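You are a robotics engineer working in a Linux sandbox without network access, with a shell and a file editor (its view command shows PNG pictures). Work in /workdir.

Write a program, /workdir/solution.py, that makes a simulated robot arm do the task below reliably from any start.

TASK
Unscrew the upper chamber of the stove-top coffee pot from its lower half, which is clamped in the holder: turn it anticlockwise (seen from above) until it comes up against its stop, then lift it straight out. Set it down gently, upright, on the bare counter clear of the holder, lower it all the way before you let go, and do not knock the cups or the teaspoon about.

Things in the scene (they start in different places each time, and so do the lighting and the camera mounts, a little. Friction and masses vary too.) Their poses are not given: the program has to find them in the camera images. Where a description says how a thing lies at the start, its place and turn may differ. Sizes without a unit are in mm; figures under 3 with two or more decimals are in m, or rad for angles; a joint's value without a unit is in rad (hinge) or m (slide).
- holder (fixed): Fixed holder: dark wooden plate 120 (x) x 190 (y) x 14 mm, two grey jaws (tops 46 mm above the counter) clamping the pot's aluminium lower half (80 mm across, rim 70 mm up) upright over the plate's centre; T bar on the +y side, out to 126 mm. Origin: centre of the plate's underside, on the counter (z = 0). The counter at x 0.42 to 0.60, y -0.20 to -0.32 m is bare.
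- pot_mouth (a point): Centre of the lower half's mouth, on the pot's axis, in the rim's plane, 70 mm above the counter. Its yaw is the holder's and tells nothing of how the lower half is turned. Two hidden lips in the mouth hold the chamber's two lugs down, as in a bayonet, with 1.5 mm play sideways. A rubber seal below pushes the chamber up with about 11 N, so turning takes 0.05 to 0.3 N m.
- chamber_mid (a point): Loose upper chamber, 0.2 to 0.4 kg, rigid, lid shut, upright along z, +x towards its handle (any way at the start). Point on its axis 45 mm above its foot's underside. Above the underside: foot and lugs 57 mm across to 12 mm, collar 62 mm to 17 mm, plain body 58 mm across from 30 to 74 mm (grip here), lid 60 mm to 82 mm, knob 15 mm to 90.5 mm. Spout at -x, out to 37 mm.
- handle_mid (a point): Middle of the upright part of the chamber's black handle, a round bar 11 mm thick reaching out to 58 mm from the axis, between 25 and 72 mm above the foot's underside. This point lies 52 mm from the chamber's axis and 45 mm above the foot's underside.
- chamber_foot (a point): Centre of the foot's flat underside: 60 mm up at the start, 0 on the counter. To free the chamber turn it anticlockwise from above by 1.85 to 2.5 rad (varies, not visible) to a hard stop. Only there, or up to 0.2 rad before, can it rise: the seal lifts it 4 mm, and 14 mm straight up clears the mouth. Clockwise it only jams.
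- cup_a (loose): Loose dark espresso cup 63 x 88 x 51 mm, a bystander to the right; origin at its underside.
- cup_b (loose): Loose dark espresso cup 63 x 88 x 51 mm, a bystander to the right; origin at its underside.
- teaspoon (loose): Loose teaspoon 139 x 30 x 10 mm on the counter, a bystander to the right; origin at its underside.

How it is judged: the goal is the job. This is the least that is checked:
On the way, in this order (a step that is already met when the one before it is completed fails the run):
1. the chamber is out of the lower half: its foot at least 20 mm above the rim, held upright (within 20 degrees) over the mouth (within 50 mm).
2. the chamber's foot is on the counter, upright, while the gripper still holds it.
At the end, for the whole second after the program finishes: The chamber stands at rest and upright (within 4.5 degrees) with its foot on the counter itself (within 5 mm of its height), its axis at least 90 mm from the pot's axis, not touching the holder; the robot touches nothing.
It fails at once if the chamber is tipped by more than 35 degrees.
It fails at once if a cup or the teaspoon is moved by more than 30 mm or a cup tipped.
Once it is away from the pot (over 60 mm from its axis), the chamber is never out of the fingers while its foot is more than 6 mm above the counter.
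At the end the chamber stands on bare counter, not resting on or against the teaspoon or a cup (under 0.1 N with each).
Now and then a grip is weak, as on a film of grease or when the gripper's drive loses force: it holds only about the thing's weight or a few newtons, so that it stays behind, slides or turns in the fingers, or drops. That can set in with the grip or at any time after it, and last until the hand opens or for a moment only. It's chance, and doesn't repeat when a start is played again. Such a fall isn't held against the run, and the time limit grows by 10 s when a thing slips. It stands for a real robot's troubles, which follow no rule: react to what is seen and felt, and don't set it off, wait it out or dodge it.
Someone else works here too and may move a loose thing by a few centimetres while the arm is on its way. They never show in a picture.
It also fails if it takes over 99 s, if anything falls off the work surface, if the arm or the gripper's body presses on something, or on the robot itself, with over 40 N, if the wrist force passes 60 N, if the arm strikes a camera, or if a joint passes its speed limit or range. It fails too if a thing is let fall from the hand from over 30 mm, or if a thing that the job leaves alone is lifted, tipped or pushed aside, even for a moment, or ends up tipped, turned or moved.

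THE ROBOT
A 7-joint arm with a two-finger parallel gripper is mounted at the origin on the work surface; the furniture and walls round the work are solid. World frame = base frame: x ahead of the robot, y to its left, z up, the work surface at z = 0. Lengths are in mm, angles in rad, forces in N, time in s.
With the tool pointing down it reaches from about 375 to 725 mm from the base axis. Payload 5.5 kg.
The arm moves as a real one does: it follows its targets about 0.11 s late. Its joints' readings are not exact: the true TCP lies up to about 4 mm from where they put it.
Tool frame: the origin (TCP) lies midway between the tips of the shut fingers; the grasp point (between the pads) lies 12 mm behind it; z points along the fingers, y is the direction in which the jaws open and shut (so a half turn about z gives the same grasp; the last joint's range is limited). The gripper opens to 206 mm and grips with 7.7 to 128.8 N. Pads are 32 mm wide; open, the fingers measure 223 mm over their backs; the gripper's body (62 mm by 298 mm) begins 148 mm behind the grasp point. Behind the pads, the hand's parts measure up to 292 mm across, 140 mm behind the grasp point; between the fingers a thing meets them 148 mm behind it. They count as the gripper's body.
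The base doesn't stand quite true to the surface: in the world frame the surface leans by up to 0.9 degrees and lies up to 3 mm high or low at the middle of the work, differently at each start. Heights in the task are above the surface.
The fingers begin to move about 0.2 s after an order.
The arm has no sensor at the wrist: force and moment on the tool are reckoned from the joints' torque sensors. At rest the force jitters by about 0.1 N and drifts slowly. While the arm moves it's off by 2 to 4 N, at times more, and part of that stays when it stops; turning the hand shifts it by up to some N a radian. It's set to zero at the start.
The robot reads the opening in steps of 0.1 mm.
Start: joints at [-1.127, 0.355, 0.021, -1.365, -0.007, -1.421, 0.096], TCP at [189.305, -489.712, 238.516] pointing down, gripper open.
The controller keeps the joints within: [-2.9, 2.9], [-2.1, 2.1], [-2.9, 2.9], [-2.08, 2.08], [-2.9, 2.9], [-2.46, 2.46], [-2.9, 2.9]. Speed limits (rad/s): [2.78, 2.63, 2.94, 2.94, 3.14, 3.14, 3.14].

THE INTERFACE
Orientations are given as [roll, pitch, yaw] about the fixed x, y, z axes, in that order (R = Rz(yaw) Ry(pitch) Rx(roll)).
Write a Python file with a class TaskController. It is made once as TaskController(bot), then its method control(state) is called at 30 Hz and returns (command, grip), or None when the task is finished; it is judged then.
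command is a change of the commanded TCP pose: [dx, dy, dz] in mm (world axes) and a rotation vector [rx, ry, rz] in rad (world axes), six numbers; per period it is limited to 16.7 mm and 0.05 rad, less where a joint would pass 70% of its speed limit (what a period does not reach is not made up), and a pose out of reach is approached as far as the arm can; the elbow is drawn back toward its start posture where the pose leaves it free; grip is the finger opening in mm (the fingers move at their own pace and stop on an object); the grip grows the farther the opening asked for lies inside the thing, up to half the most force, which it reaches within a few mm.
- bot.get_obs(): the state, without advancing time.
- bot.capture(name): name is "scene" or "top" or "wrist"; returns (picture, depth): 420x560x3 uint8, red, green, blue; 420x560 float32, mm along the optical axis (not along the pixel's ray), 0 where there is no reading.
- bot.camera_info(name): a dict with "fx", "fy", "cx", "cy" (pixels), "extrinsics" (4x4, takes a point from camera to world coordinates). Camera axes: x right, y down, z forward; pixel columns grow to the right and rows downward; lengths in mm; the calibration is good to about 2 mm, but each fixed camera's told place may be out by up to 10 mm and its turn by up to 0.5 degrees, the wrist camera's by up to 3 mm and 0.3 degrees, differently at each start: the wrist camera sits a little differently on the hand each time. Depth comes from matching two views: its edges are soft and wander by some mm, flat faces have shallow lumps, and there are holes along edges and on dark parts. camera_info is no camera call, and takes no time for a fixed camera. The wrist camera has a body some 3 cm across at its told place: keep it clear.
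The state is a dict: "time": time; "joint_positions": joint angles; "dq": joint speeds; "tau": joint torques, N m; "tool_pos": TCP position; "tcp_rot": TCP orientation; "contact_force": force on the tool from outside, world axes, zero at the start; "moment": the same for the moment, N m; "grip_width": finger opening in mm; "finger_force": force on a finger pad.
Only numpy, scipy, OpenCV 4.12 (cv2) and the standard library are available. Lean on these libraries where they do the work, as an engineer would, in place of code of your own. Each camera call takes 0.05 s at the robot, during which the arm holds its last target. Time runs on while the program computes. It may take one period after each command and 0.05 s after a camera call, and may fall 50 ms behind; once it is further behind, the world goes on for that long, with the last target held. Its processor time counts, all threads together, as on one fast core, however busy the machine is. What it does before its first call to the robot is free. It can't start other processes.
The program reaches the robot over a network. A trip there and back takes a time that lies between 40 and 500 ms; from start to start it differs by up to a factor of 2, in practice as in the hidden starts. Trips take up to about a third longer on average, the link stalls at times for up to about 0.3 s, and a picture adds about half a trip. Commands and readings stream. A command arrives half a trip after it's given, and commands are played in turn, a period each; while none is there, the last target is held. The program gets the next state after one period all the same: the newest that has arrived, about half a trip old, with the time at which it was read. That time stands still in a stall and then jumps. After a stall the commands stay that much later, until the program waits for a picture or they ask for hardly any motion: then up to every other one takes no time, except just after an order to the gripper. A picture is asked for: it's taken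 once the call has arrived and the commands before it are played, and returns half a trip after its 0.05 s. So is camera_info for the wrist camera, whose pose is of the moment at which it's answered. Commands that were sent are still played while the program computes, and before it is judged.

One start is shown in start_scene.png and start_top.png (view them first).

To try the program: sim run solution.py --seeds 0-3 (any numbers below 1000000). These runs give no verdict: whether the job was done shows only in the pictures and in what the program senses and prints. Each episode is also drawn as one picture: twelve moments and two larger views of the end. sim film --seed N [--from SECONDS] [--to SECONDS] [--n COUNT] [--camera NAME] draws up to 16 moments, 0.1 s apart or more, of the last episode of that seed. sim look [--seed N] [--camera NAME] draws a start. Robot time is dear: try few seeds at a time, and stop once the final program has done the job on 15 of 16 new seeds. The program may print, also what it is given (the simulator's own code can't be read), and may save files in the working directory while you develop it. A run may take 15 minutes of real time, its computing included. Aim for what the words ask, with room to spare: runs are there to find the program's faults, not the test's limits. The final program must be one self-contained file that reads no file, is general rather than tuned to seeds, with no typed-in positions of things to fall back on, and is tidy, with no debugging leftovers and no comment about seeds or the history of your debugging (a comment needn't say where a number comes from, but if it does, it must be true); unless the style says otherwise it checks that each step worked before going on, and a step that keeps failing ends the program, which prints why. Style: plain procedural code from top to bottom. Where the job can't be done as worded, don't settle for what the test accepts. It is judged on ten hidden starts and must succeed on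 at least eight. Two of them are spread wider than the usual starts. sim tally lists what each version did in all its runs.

View /workdir/start_scene.png

View /workdir/start_top.png

```bash
cd /workdir; ls -la; sim --help; nproc; python3 -c "import numpy, scipy, cv2; print(numpy.__version__, scipy.__version__)"; python3 -c "import matplotlib"
```

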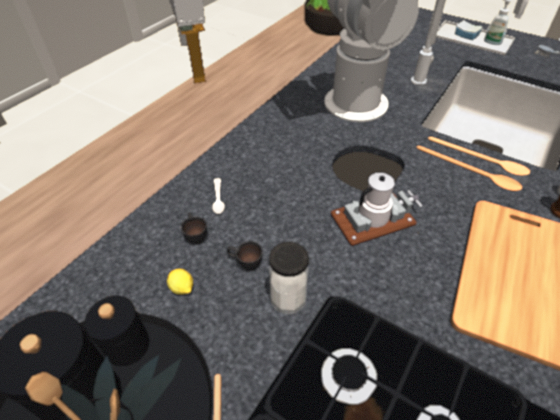

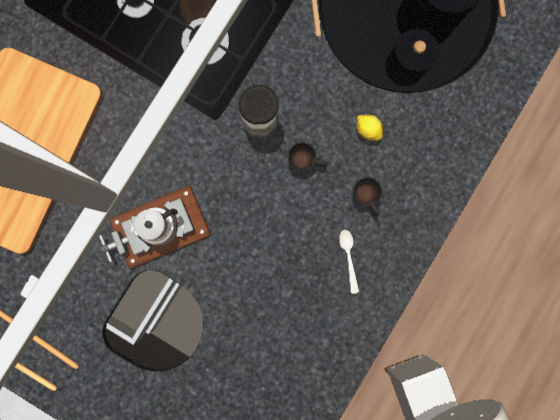

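```text
total 760
drwxr-xr-x  3 agent agent   4096 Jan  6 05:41 .
drwxr-xr-x 23 root  root    4096 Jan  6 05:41 ..
drwxr-xr-x  2 agent agent   4096 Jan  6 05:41 pics
-rw-r--r--  1 agent agent 366439 Jan  1  1970 start_scene.png
-rw-r--r--  1 agent agent 396630 Jan  1  1970 start_top.png
usage: sim [-h] {run,look,film,tally} ...

positional arguments:
  {run,look,film,tally}

options:
  -h, --help            show this help message and exit
4
2.3.5 1.16.1
Traceback (most recent call last):
  File "<string>", line 1, in <module>
    import matplotlib
ModuleNotFoundError: No module named 'matplotlib'
```

```bash
cd /workdir; sim run --help; sim look --help; sim film --help; sim tally; ls pics
cat > probe.py <<'E'
import numpy as np, pickle, time
class TaskController:
    def __init__(s,bot):
        s.bot=bot
    def control(s,st):
        d={'st':st}
        print(st)
        for n in ('scene','top','wrist'):
            d[n]=(s.bot.capture(n),s.bot.camera_info(n)); print(n,d[n][1], s.bot.get_obs()['time'])
        pickle.dump(d,open('/workdir/d0_%d.pkl'%(time.time()*1000%1e7),'wb'))
        return None
E
sim run probe.py --seeds 0-1
```

```text
usage: sim run [-h] [--seeds SEEDS] [--film] program

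positional arguments:
  program

options:
  -h, --help     show this help message and exit
  --seeds SEEDS
  --film
usage: sim look [-h] [--seed SEED] [--camera CAMERA]

options:
  -h, --help       show this help message and exit
  --seed SEED
  --camera CAMERA
usage: sim film [-h] [--seed SEED] [--from START] [--to STOP] [--n N]
                [--camera CAMERA]

options:
  -h, --help       show this help message and exit
  --seed SEED
  --from START
  --to STOP
  --n N
  --camera CAMERA
no runs yet
seed 0: ran (2.08 s)
  peaks (forces smoothed over 0.04 s; joint_speed as a share of its limit): {'wrist_N': 0.04, 'joint_speed': 0.0}
  printed:
    {'time': 0.0, 'joint_positions': array([-1.12750237,  0.3551699 ,  0.02126931, -1.3659326 , -0.00733094,
           -1.42151786,  0.09551071]), 'dq': array([-0.00076657, -0.00038738, -0.00061578, -0.00035396,  0.00041403,
            0.00122066,  0.00021148]), 'tau': array([-3.55722285e-01, -6.34731743e+01, -3.63919939e+00,  2.89673423e+01,
           -2.19773001e+00,  9.37477301e-02,  2.11704768e-02]), 'tool_pos': array([ 189.18410403, -489.31537123,  238.10222657]), 'tcp_rot': array([-3.14153637e+00,  9.59559250e-04, -1.20197358e+00]), 'contact_force': array([0., 0., 0.]), 'moment': array([-0.0016267 , -0.00105221, -0.00244682]), 'finger_force': 0.0, 'grip_width': 205.547}
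    scene {'fx': 420.47401437296566, 'fy': 420.47401437296566, 'cx': 287.92525296728763, 'cy': 208.78984212953844, 'extrinsics': array([[-5.58433591e-02,  6.94193319e-01, -7.17619087e-01,
             1.28773918e+03],
           [ 9.98434505e-01,  3.65435201e-02, -4.23451238e-02,
            -1.93023511e+02],
           [-3.17137454e-03, -7.18860353e-01, -6.95147276e-01,
             8.05507462e+02],
           [ 0.00000000e+00,  0.00000000e+00,  0.00000000e+00,
             1.00000000e+00]])} 0.1583
    top {'fx': 640.3253720197702, 'fy': 640.3253720197702, 'cx': 276.2721856622149, 'cy': 205.92309948528762, 'extrinsics': array([[-1.65234053e-04, -9.97189866e-01,  7.49155818e-02,
             4.92144430e+02],
           [-9.99975371e-01,  6.90402463e-04,  6.98429276e-03,
            -2.18031641e+02],
           [-7.01638786e-03, -7.49125827e-02, -9.97165420e-01,
             1.40427715e+03],
           [ 0.00000000e+00,  0.00000000e+00,  0.00000000e+00,
             1.00000000e+00]])} 0.4
    wrist {'fx': 377.4387655093214, 'fy': 377.4387655093214, 'cx': 271.9552513698009, 'cy': 205.55165037023718, 'extrinsics': array([[-9.33073115e-01, -3.51404776e-01, -7.67414187e-02,
             2.33024925e+02],
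           [-3.59685793e-01,  9.12079798e-01,  1.96816086e-01,
            -5.55963944e+02],
           [ 8.32185056e-04,  2.11246596e-01, -9.77432444e-01,
             4.94534693e+02],
           [ 0.00000000e+00,  0.00000000e+00,  0.00000000e+00,
             1.00000000e+00]])} 0.7167
seed 1: ran (2.15 s)
  peaks (forces smoothed over 0.04 s; joint_speed as a share of its limit): {'wrist_N': 0.05, 'joint_speed': 0.0}
  printed:
    {'time': 0.0, 'joint_positions': array([-1.12750623,  0.35517717,  0.02125286, -1.36593871, -0.00733215,
           -1.42149877,  0.09549736]), 'dq': array([-6.68108945e-04, -1.44648215e-05,  7.56502382e-04,  9.23394888e-04,
            3.87421747e-04, -6.26589579e-05,  3.07677939e-04]), 'tau': array([ 6.60308223e-01, -6.36975736e+01, -3.19393399e+00,  2.89600662e+01,
           -2.07270802e+00,  8.33613307e-02,  2.05696602e-02]), 'tool_pos': array([ 189.17532214, -489.32264311,  238.09707832]), 'tcp_rot': array([-3.14154255e+00,  9.53350469e-04, -1.20197930e+00]), 'contact_force': array([0., 0., 0.]), 'moment': array([ 0.00241454, -0.00552436,  0.00163444]), 'finger_force': 0.0, 'grip_width': 205.547}
    scene {'fx': 420.47401437296566, 'fy': 420.47401437296566, 'cx': 287.92525296728763, 'cy': 208.78984212953844, 'extrinsics': array([[-6.84908749e-02,  7.07719810e-01, -7.03165465e-01,
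             1.31532918e+03],
           [ 9.97645203e-01,  5.11382413e-02, -4.57048134e-02,
            -1.66090051e+02],
           [ 3.61244334e-03, -7.04640015e-01, -7.09555776e-01,
             7.92289211e+02],
           [ 0.00000000e+00,  0.00000000e+00,  0.00000000e+00,
             1.00000000e+00]])} 0.1667
    top {'fx': 640.3253720197702, 'fy': 640.3253720197702, 'cx': 276.2721856622149, 'cy': 205.92309948528762, 'extrinsics': array([[-1.91060376e-02, -9.99073595e-01,  3.85604897e-02,
             5.03924962e+02],
           [-9.99809322e-01,  1.89360252e-02, -4.76943369e-03,
            -2.14343285e+02],
           [ 4.03483285e-03, -3.86442621e-02, -9.99244885e-01,
             1.39471620e+03],
           [ 0.00000000e+00,  0.00000000e+00,  0.00000000e+00,
             1.00000000e+00]])} 0.4417
    wrist {'fx': 377.4387655093214, 'fy': 377.4387655093214, 'cx': 271.9552513698009, 'cy': 205.55165037023718, 'extrinsics': array([[-9.33079171e-01, -3.51388372e-01, -7.67428992e-02,
             2.33016084e+02],
           [-3.59670069e-01,  9.12086290e-01,  1.96814739e-01,
            -5.55967619e+02],
           [ 8.37735299e-04,  2.11245858e-01, -9.77432599e-01,
             4.94535886e+02],
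           [ 0.00000000e+00,  0.00000000e+00,  0.00000000e+00,
             1.00000000e+00]])} 0.7917
2 run
```

```bash
cd /workdir; ls . pics; for s in 2 3 4 5 6 7; do sim look --seed $s --camera top; done; ls pics
cat > v.py <<'E'
import pickle,glob,numpy as np,cv2
rows=[]
for f in sorted(glob.glob('d0_*.pkl')):
    d=pickle.load(open(f,'rb'))
    r=[]
    for n in('scene','top','wrist'):
        (im,dep),ci=d[n]
        v,u=np.mgrid[:420,:560]
        P=np.stack([(u-ci['cx'])/ci['fx']*dep,(v-ci['cy'])/ci['fy']*dep,dep],-1)@ci['extrinsics'][:3,:3].T+ci['extrinsics'][:3,3]
        h=cv2.applyColorMap(np.clip((P[...,2]+20)/200*255,0,255).astype('u1'),cv2.COLORMAP_TURBO);h[dep==0]=0
        r.append(np.vstack([im[...,::-1],h]))
    rows.append(np.hstack(r))
cv2.imwrite('v.png',rows[0]);cv2.imwrite('v1.png',rows[1])
E
python3 v.py
```

View /workdir/v.png

```text
.:
d0_4126817.pkl
d0_4126851.pkl
pics
probe.py
start_scene.png
start_top.png

pics:
picture: /workdir/pics/look_1.png
picture: /workdir/pics/look_2.png
picture: /workdir/pics/look_3.png
picture: /workdir/pics/look_4.png
picture: /workdir/pics/look_5.png
picture: /workdir/pics/look_6.png
look_1.png
look_2.png
look_3.png
look_4.png
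look_5.png
look_6.png
```

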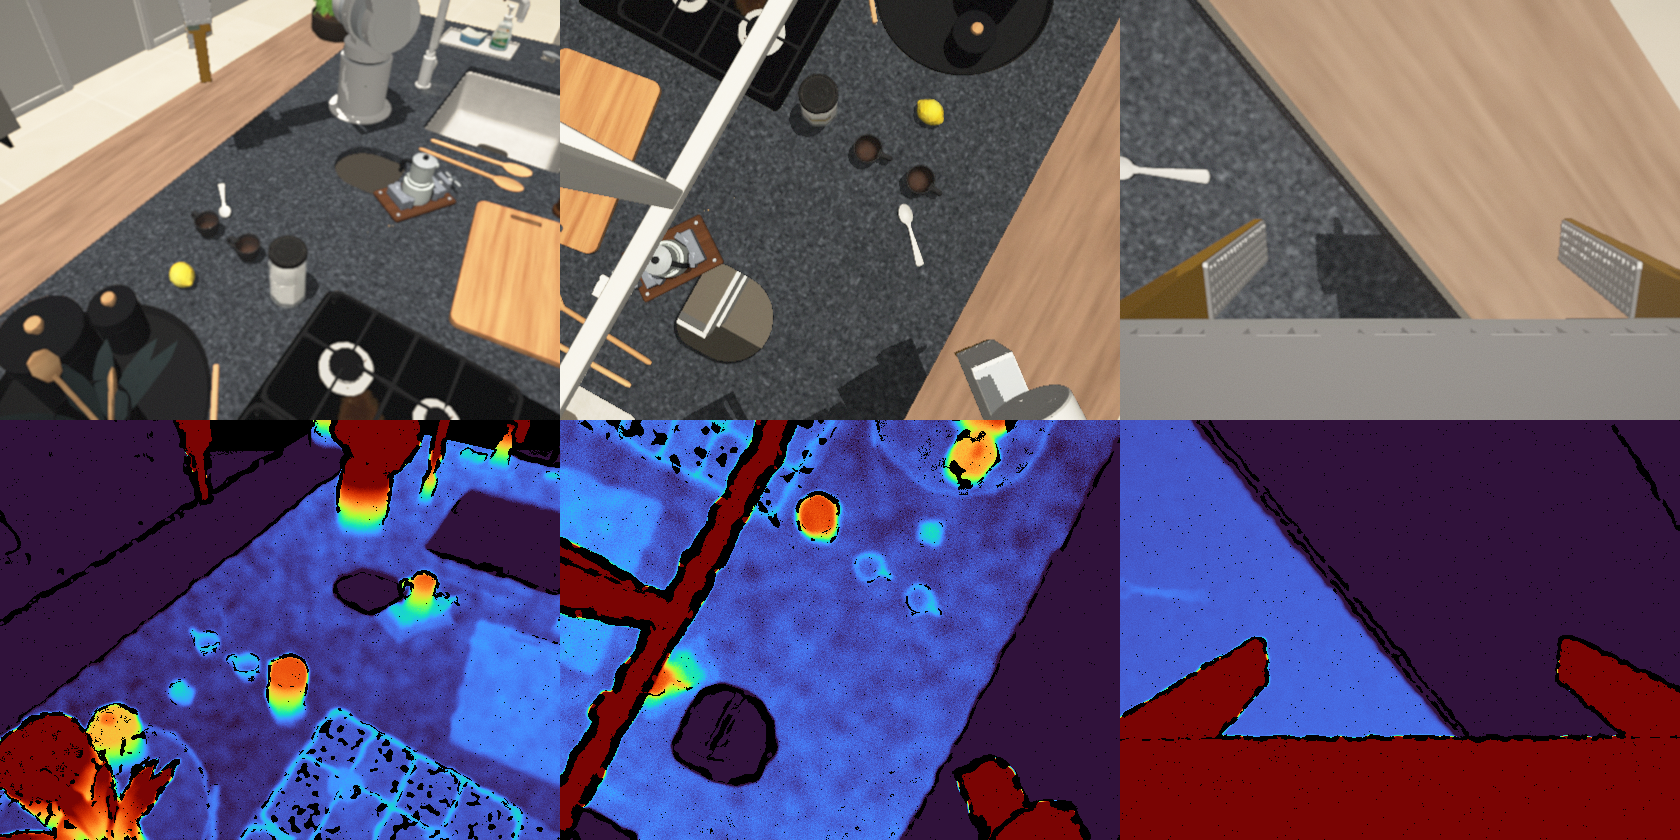

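```bash
cd /workdir; cat > v2.py <<'E'
import pickle,glob,numpy as np,cv2
ims=[cv2.imread(f'pics/look_{i}.png') for i in range(1,7)]
print(ims[0].shape)
cv2.imwrite('v.png',np.vstack([np.hstack(ims[:3]),np.hstack(ims[3:])]))
out=[]
for f in sorted(glob.glob('d0_*.pkl')):
    d=pickle.load(open(f,'rb'))
    M=np.zeros((800,800,3),'u1')
    for n in('scene','top'):
        (im,dep),ci=d[n]
        v,u=np.mgrid[:420,:560]
        P=np.stack([(u-ci['cx'])/ci['fx']*dep,(v-ci['cy'])/ci['fy']*dep,dep],-1)@ci['extrinsics'][:3,:3].T+ci['extrinsics'][:3,3]
        m=(dep>0)&(P[...,2]<250)
        for p,c in zip(P[m],im[m]):
            cv2.circle(M,(int((500-p[1])/1.5),int((1100-p[0])/1.5)),1,[int(x) for x in c[::-1]],-1)
        m=(dep>0)&(P[...,2]>250)&(P[...,1]>-100)&(P[...,0]>250)
        if n=='top':
            Q=P[m];print(np.percentile(Q,[1,10,50,90,99],axis=0))
    for x in range(0,1100,100):
        cv2.line(M,(0,int((1100-x)/1.5)),(800,int((1100-x)/1.5)),(0,120,0));cv2.putText(M,str(x),(0,int((1100-x)/1.5)),0,.4,(0,255,255))
    for y in range(-700,500,100):
        cv2.line(M,(int((500-y)/1.5),0),(int((500-y)/1.5),800),(0,120,0));cv2.putText(M,str(y),(int((500-y)/1.5),790),0,.4,(0,255,255))
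    out.append(M)
cv2.imwrite('v1.png',np.hstack(out))
E
python3 v2.py
```

View /workdir/v.png

View /workdir/v1.png

```text
(420, 560, 3)
[[ 353.77981477  -97.44186805  382.23382406]
 [ 400.23605904  -82.56361025  811.42924475]
 [ 532.18021446  -61.16393866  829.78870763]
 [ 570.23124416   15.93912296 1041.24543639]
 [ 607.53525737   97.64617184 1074.92180906]]
[[ 350.83239683  -99.16256709  448.70148702]
 [ 390.77280252  -96.53848401  825.41657995]
 [ 531.36502683  -72.77384212  839.39153792]
 [ 547.17180253    7.54945477 1099.4435605 ]
 [ 610.44475599   43.00438817 1129.00427751]]
```

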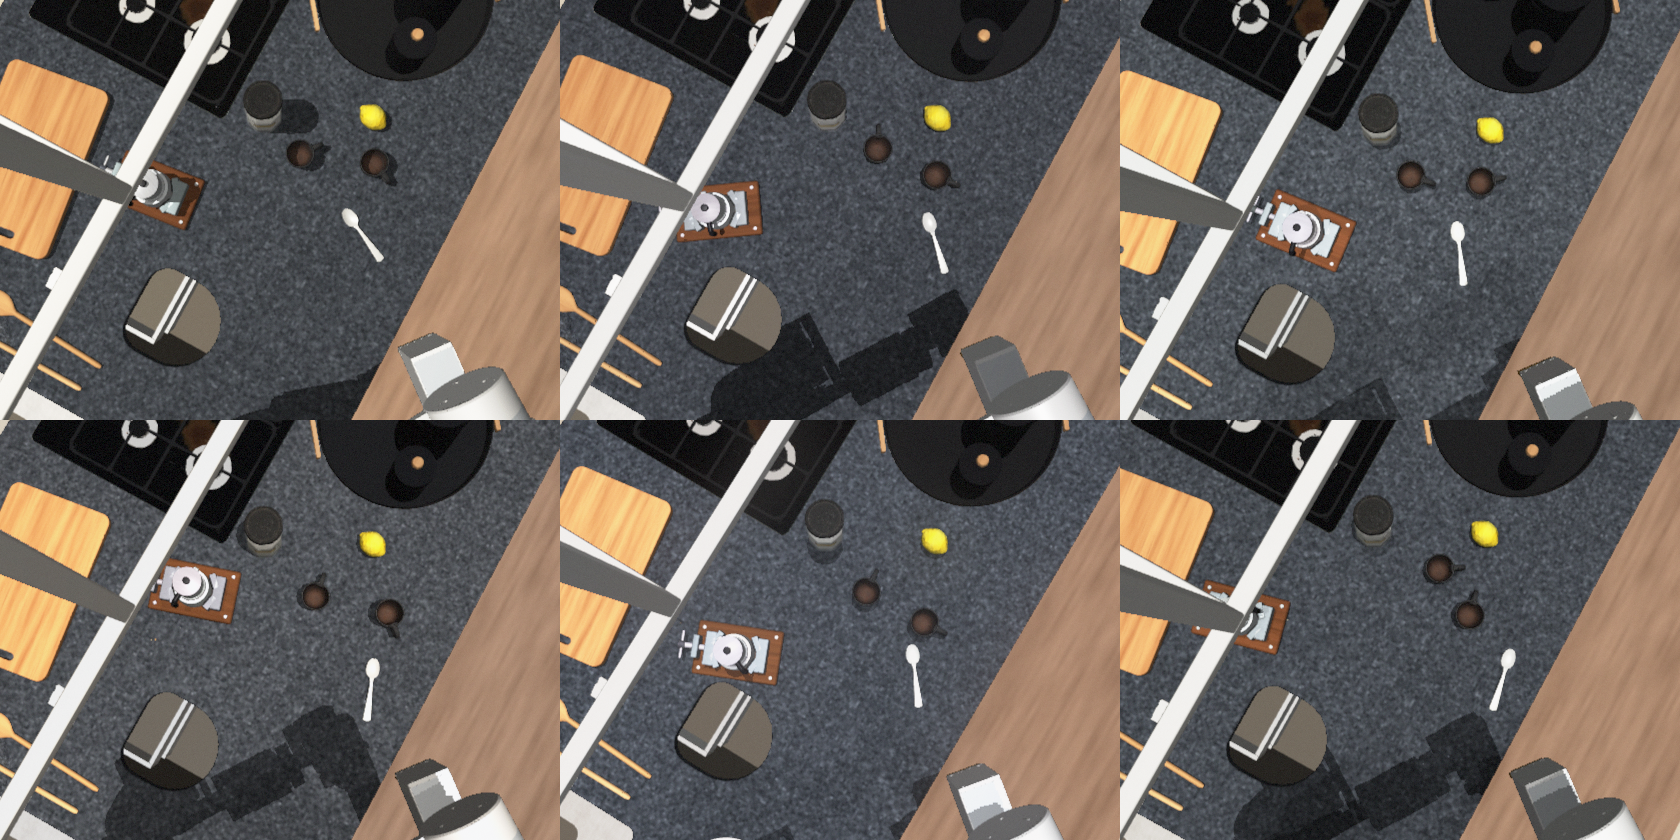

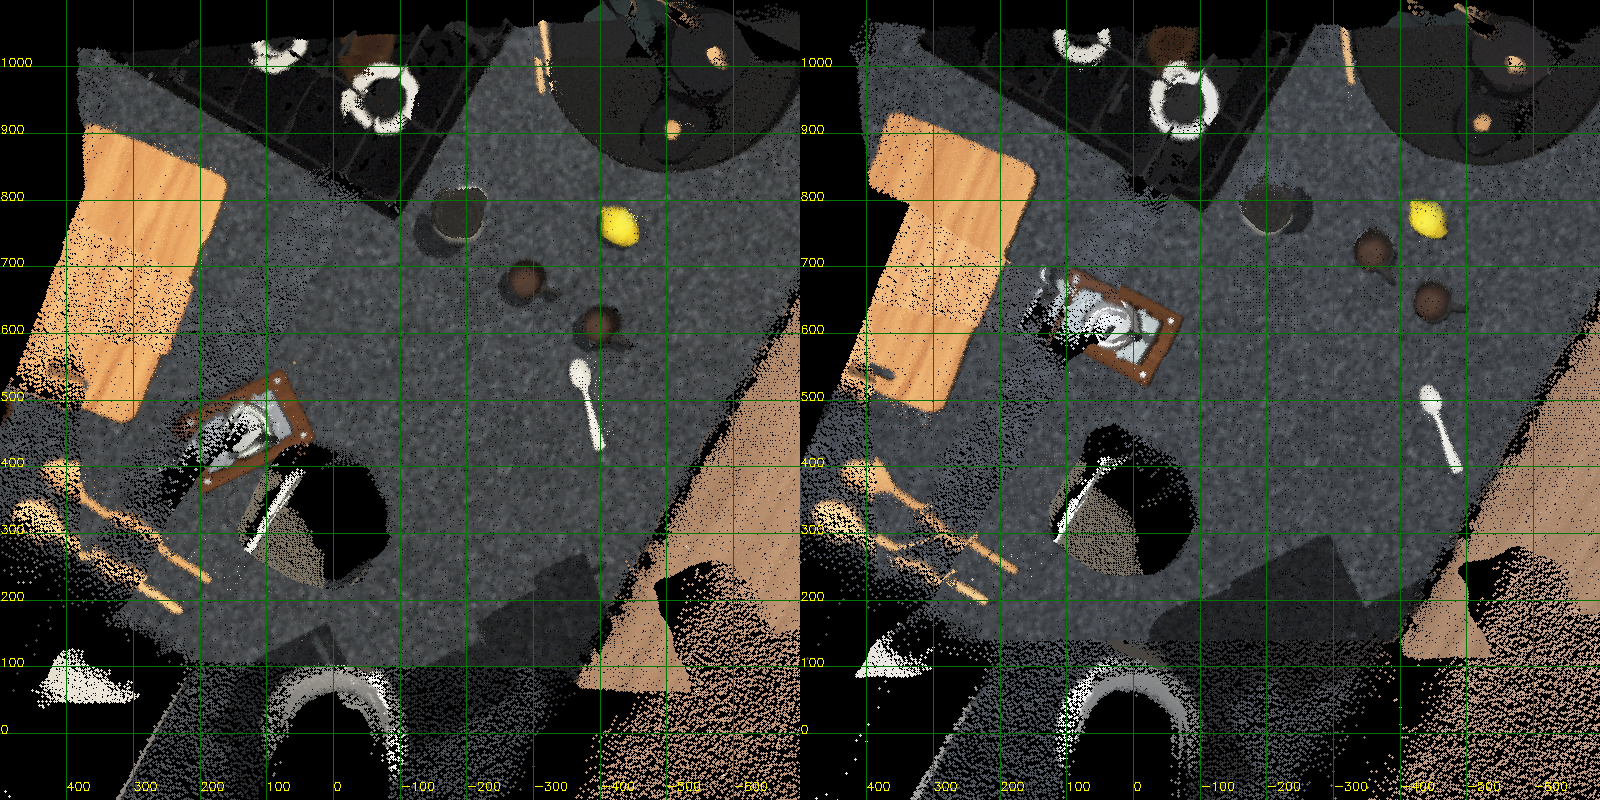

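```bash
cd /workdir; cat > lib.py <<'E'
import numpy as np, cv2, pickle
from scipy.spatial.transform import Rotation as Rot
from scipy import ndimage
def cloud(dep,ci):
    v,u=np.mgrid[:420,:560]
    E=np.asarray(ci['extrinsics'])
    return np.stack([(u-ci['cx'])/ci['fx']*dep,(v-ci['cy'])/ci['fy']*dep,dep],-1)@E[:3,:3].T+E[:3,3]
def coarse(im,dep,ci):
    P=cloud(dep,ci); r=np.hypot(P[...,0],P[...,1])
    ok=(dep>0)&(r>330)&(r<800)&(P[...,0]>250)
    z0=np.median(P[ok][:,2]); h=P[...,2]-z0
    lab,n=ndimage.label(ok&(h>95)&(h<165))
    f=im.astype(float)
    wood=P[ok&(h>-5)&(h<30)&(f[...,0]>1.35*f[...,1])&(f[...,0]>1.6*f[...,2])]
    c=[]
    for i in range(1,n+1):
        Q=P[lab==i]
        if len(Q)<60: continue
        top=Q[Q[:,2]>np.percentile(Q[:,2],60)]
        xy=np.median(top[:,:2],0)
        c.append(((np.linalg.norm(wood[:,:2]-xy,axis=1)<110).sum(),len(Q),xy,np.percentile(Q[:,2],95)-z0))
    print(z0,c)
    return max(c,key=lambda a:a[0])[2]
def down(yaw): return Rot.from_euler('xyz',[np.pi,0,yaw])
E
cat lib.py > probe.py; cat >> probe.py <<'E'
class TaskController:
    def __init__(s,bot):
        s.bot=bot; s.g=None; s.log=[]; s.pics=[]
    def control(s,st):
        s.st=st
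        if s.g is None:
            s.g=s.run(); s.p=st['tool_pos'].copy(); s.R=Rot.from_euler('xyz',st['tcp_rot']); s.yaw=st['tcp_rot'][2]; s.grip=110
        s.log.append((dict(st),s.p.copy(),s.yaw))
        return next(s.g,None)
    def move(s,p,yaw,T):
        p0=s.p.copy();y0=s.yaw;n=int(T*30)
        for i in range(1,n+1):
            a=i/n;a=a*a*(3-2*a)
            q=p0+(np.array(p)-p0)*a; y=y0+(yaw-y0)*a; R=down(y)
            c=np.r_[q-s.p,(R*s.R.inv()).as_rotvec()]; s.p=q;s.R=R;s.yaw=y
            yield c,s.grip
    def wait(s,T):
        for i in range(int(T*30)): yield np.zeros(6),s.grip
    def pic(s,n):
        a=s.bot.capture(n);ci=s.bot.camera_info(n);st=s.bot.get_obs();s.pics.append((n,a,ci,st));print(n,st['time'],st['tool_pos'].round(2),s.p.round(2),st['tcp_rot'].round(3),st['joint_positions'].round(2),st['contact_force'].round(1),st['moment'].round(2),st['grip_width']);return a[0],a[1],ci
    def run(s):
        xy=coarse(*s.pic('scene'))
        yield from s.move([430,-300,240],-0.6,2)
        yield from s.move([*xy,200],0,2)
        for y in (0,1.57,-1.57):
            yield from s.move([*xy,200],y,2.5 if y else .1)
            yield from s.wait(.5)
            s.pic('wrist');s.pic('scene')
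        s.pic('top')
        pickle.dump((s.log,s.pics),open('/workdir/p_%d_%d.pkl'%tuple(xy),'wb'))
E
sim run probe.py --seeds 0-1 --film; ls
```

```text
seed 0: stopped at 2.81 s: the arm or the gripper's body pressed on something with over 40 N (arm upper2 on hanging_frame_c1) (2.81 s)
  peaks (forces smoothed over 0.04 s; joint_speed as a share of its limit): {'wrist_N': 3.5, 'joint_speed': 0.13}
  printed:
    scene 0.1583 [ 189.18 -489.32  238.1 ] [ 189.18 -489.32  238.1 ] [-3.142e+00  1.000e-03 -1.202e+00] [-1.13  0.36  0.02 -1.37 -0.01 -1.42  0.1 ] [-0.  0. -0.] [ 0.  0. -0.] 205.547
    20.128885639693863 [(np.int64(815), 655, array([615.7209457 ,  30.68761152]), np.float64(141.2808620641473)), (np.int64(0), 441, array([ 762.13346726, -187.42785379]), np.float64(148.1135276675044))]
seed 1: stopped at 2.92 s: the arm or the gripper's body pressed on something with over 40 N (arm upper2 on hanging_frame_c1) (2.92 s)
  peaks (forces smoothed over 0.04 s; joint_speed as a share of its limit): {'wrist_N': 3.04, 'joint_speed': 0.14}
  printed:
    scene 0.1667 [ 189.18 -489.33  238.1 ] [ 189.18 -489.32  238.1 ] [-3.142e+00  1.000e-03 -1.202e+00] [-1.13  0.36  0.02 -1.37 -0.01 -1.42  0.1 ] [-0.   0.1  0. ] [ 0. -0.  0.] 205.547
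    -5.682649734283359 [(np.int64(811), 506, array([472.99362234, 118.31156835]), np.float64(143.68416368054642)), (np.int64(0), 240, array([ 769.07446232, -189.25793227]), np.float64(150.216309140278))]
seed 0 drawn, picture: /workdir/pics/film_4_0.png
seed 1 drawn, picture: /workdir/pics/film_4_1.png
2 run
d0_4126817.pkl
d0_4126851.pkl
lib.py
pics
probe.py
start_scene.png
start_top.png
v.png
v.py
v1.png
v2.py
```

View /workdir/pics/film_4_0.png

```bash
cd /workdir; sim look --camera foo; sim film --seed 0 --from 2 --n 4 --camera top
```

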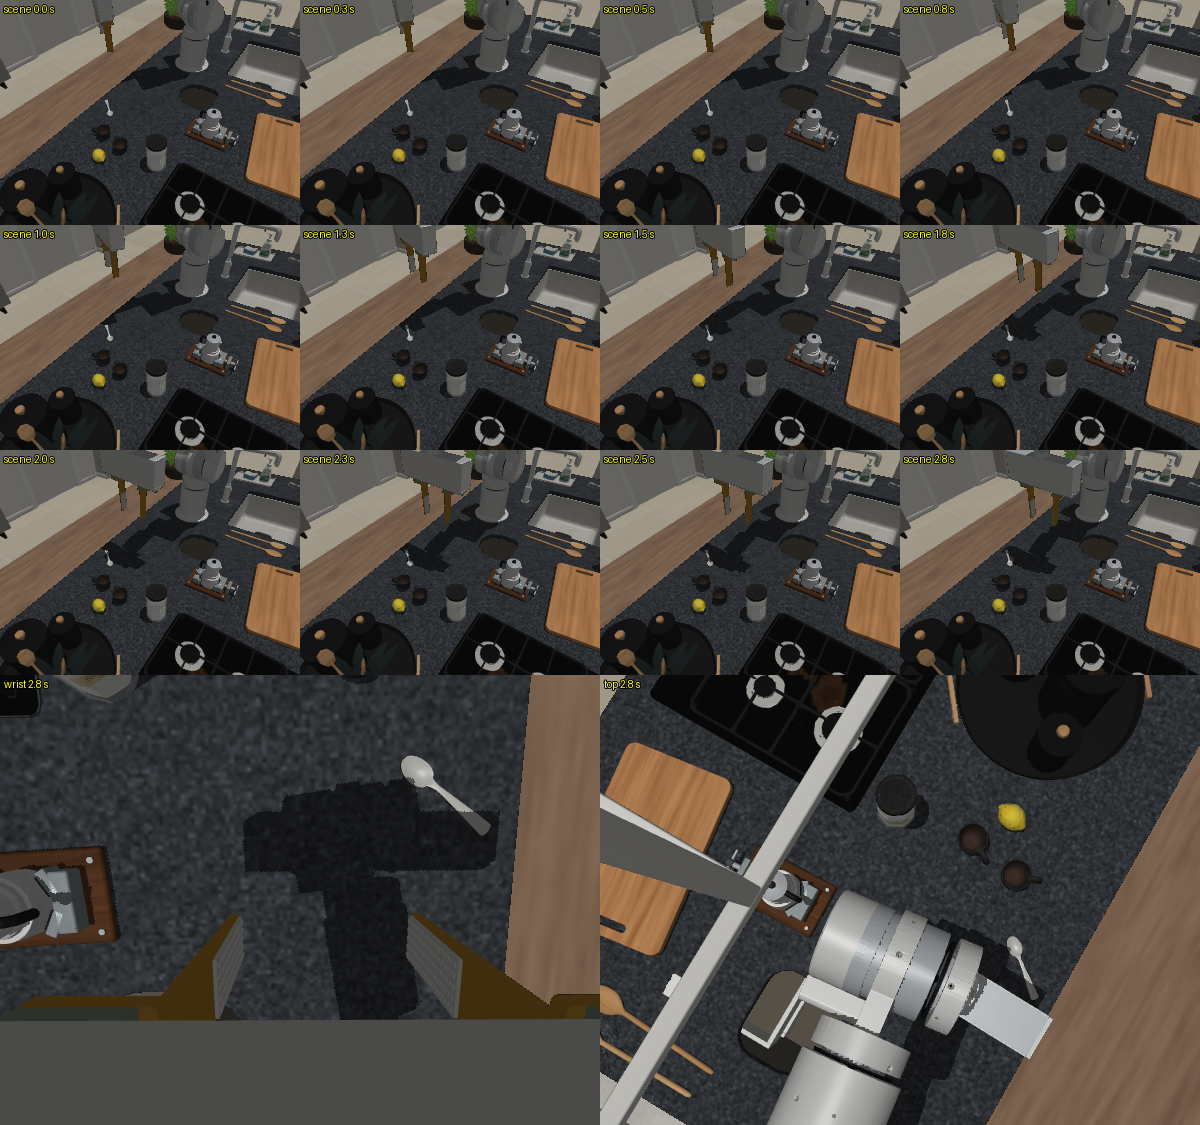

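```text
picture: /workdir/pics/part_0_0.png
refused: cameras: scene, top, wrist
```

View /workdir/pics/part_0_0.png

```bash
cd /workdir; cat > v3.py <<'E'
from lib import *
import glob
out=[]
for f in sorted(glob.glob('d0_*.pkl')):
    d=pickle.load(open(f,'rb'))
    M=np.zeros((700,700,3),'u1');S=M.copy()
    for n in('scene','top'):
        (im,dep),ci=d[n]
        P=cloud(dep,ci)
        m=(dep>0)&(P[...,2]>200)
        col=cv2.applyColorMap(np.clip((P[...,2]-200)/1000*255,0,255).astype('u1'),cv2.COLORMAP_TURBO)
        for p,c in zip(P[m],col[m]):
            cv2.circle(M,(int((500-p[1])/1.7),int((1000-p[0])/1.7)),1,[int(x) for x in c],-1)
            cv2.circle(S,(int((500-p[1])/1.7),int((1200-p[2])/1.7)),1,[int(x) for x in c],-1)
        if n=='top':
            for v in range(10,420,30):
                mm=(P[v,:,2]>700)&(dep[v]>0)&(np.arange(560)<280)&(im[v].min(1)>170)
                if mm.any(): print(v,np.nonzero(mm)[0][[0,-1]],P[v][mm][[0,len(P[v][mm])//2,-1]].round().tolist())
    for x in range(0,1200,100):
        cv2.line(M,(0,int((1000-x)/1.7)),(800,int((1000-x)/1.7)),(0,120,0));cv2.putText(M,str(x),(0,int((1000-x)/1.7)),0,.4,(0,255,255))
        cv2.line(S,(0,int((1200-x)/1.7)),(800,int((1200-x)/1.7)),(0,120,0));cv2.putText(S,str(x),(0,int((1200-x)/1.7)),0,.4,(0,255,255))
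    for y in range(-700,500,100):
      for A in(M,S):
        cv2.line(A,(int((500-y)/1.7),0),(int((500-y)/1.7),800),(0,120,0));cv2.putText(A,str(y),(int((500-y)/1.7),690),0,.4,(0,255,255))
    out.append(np.hstack([M,S]))
cv2.imwrite('v1.png',out[0])
E
python3 v3.py
```

View /workdir/v1.png

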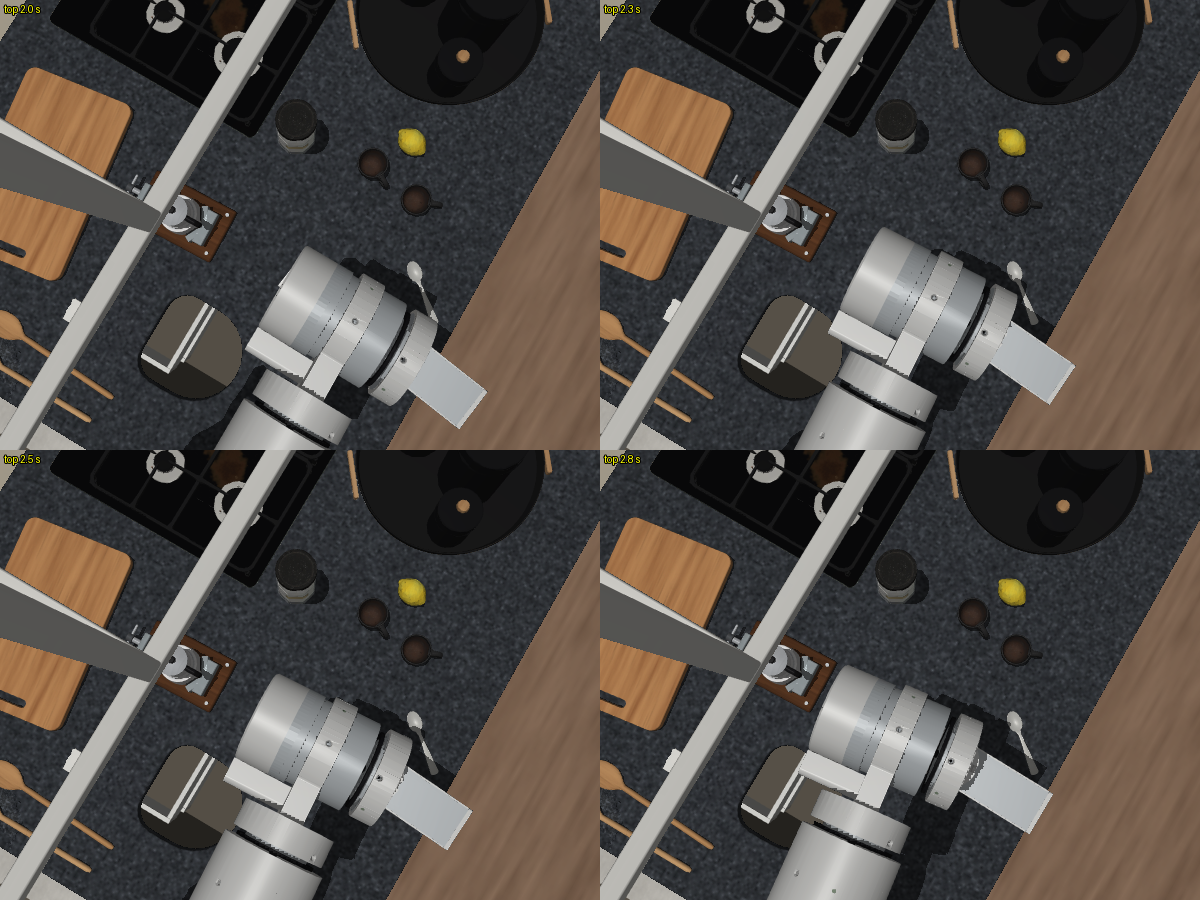

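```text
10 [202 223] [[711.0, -151.0, 805.0], [703.0, -164.0, 827.0], [709.0, -171.0, 809.0]]
40 [190 209] [[679.0, -141.0, 817.0], [676.0, -151.0, 826.0], [677.0, -159.0, 823.0]]
70 [171 192] [[681.0, -106.0, 704.0], [650.0, -135.0, 825.0], [661.0, -138.0, 780.0]]
100 [156 175] [[625.0, -110.0, 816.0], [623.0, -120.0, 826.0], [631.0, -122.0, 782.0]]
130 [  0 158] [[598.0, 28.0, 827.0], [596.0, -100.0, 825.0], [596.0, -112.0, 821.0]]
160 [ 58 141] [[569.0, -27.0, 837.0], [569.0, -89.0, 829.0], [569.0, -97.0, 825.0]]
190 [122 123] [[542.0, -81.0, 831.0], [542.0, -82.0, 830.0], [542.0, -82.0, 830.0]]
220 [ 88 106] [[517.0, -46.0, 812.0], [516.0, -58.0, 827.0], [516.0, -65.0, 825.0]]
250 [68 89] [[490.0, -23.0, 798.0], [490.0, -43.0, 830.0], [490.0, -49.0, 822.0]]
280 [44 72] [[462.0, -1.0, 800.0], [464.0, -24.0, 829.0], [463.0, -33.0, 820.0]]
310 [38 55] [[437.0, -3.0, 821.0], [438.0, -14.0, 830.0], [437.0, -18.0, 818.0]]
340 [16 38] [[410.0, 19.0, 815.0], [413.0, 3.0, 831.0], [412.0, -6.0, 828.0]]
370 [ 0 21] [[387.0, 27.0, 830.0], [387.0, 17.0, 830.0], [386.0, 10.0, 826.0]]
400 [0 4] [[362.0, 26.0, 832.0], [361.0, 24.0, 831.0], [361.0, 23.0, 830.0]]
10 [234 254] [[717.0, -175.0, 828.0], [714.0, -185.0, 836.0], [719.0, -193.0, 823.0]]
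40 [217 236] [[697.0, -157.0, 804.0], [686.0, -169.0, 837.0], [691.0, -177.0, 823.0]]
70 [201 219] [[664.0, -143.0, 815.0], [658.0, -154.0, 837.0], [668.0, -159.0, 801.0]]
100 [180 200] [[639.0, -122.0, 801.0], [630.0, -136.0, 837.0], [634.0, -144.0, 824.0]]
130 [ 15 183] [[556.0, -80.0, 1077.0], [603.0, -118.0, 836.0], [604.0, -130.0, 832.0]]
160 [ 80 165] [[574.0, -44.0, 854.0], [576.0, -106.0, 838.0], [578.0, -112.0, 822.0]]
190 [137 147] [[547.0, -95.0, 859.0], [549.0, -95.0, 842.0], [553.0, -90.0, 795.0]]
220 [105 128] [[527.0, -40.0, 756.0], [522.0, -73.0, 838.0], [524.0, -76.0, 810.0]]
250 [ 91 110] [[496.0, -40.0, 805.0], [496.0, -58.0, 835.0], [496.0, -62.0, 820.0]]
280 [67 92] [[468.0, -20.0, 811.0], [469.0, -41.0, 837.0], [469.0, -51.0, 837.0]]
310 [55 74] [[442.0, -15.0, 825.0], [443.0, -29.0, 838.0], [443.0, -35.0, 834.0]]
340 [34 56] [[412.0, 13.0, 800.0], [417.0, -12.0, 839.0], [416.0, -18.0, 828.0]]
370 [19 38] [[386.0, 23.0, 807.0], [391.0, 1.0, 839.0], [389.0, -1.0, 823.0]]
400 [ 0 19] [[366.0, 25.0, 841.0], [366.0, 17.0, 840.0], [358.0, 23.0, 804.0]]
```

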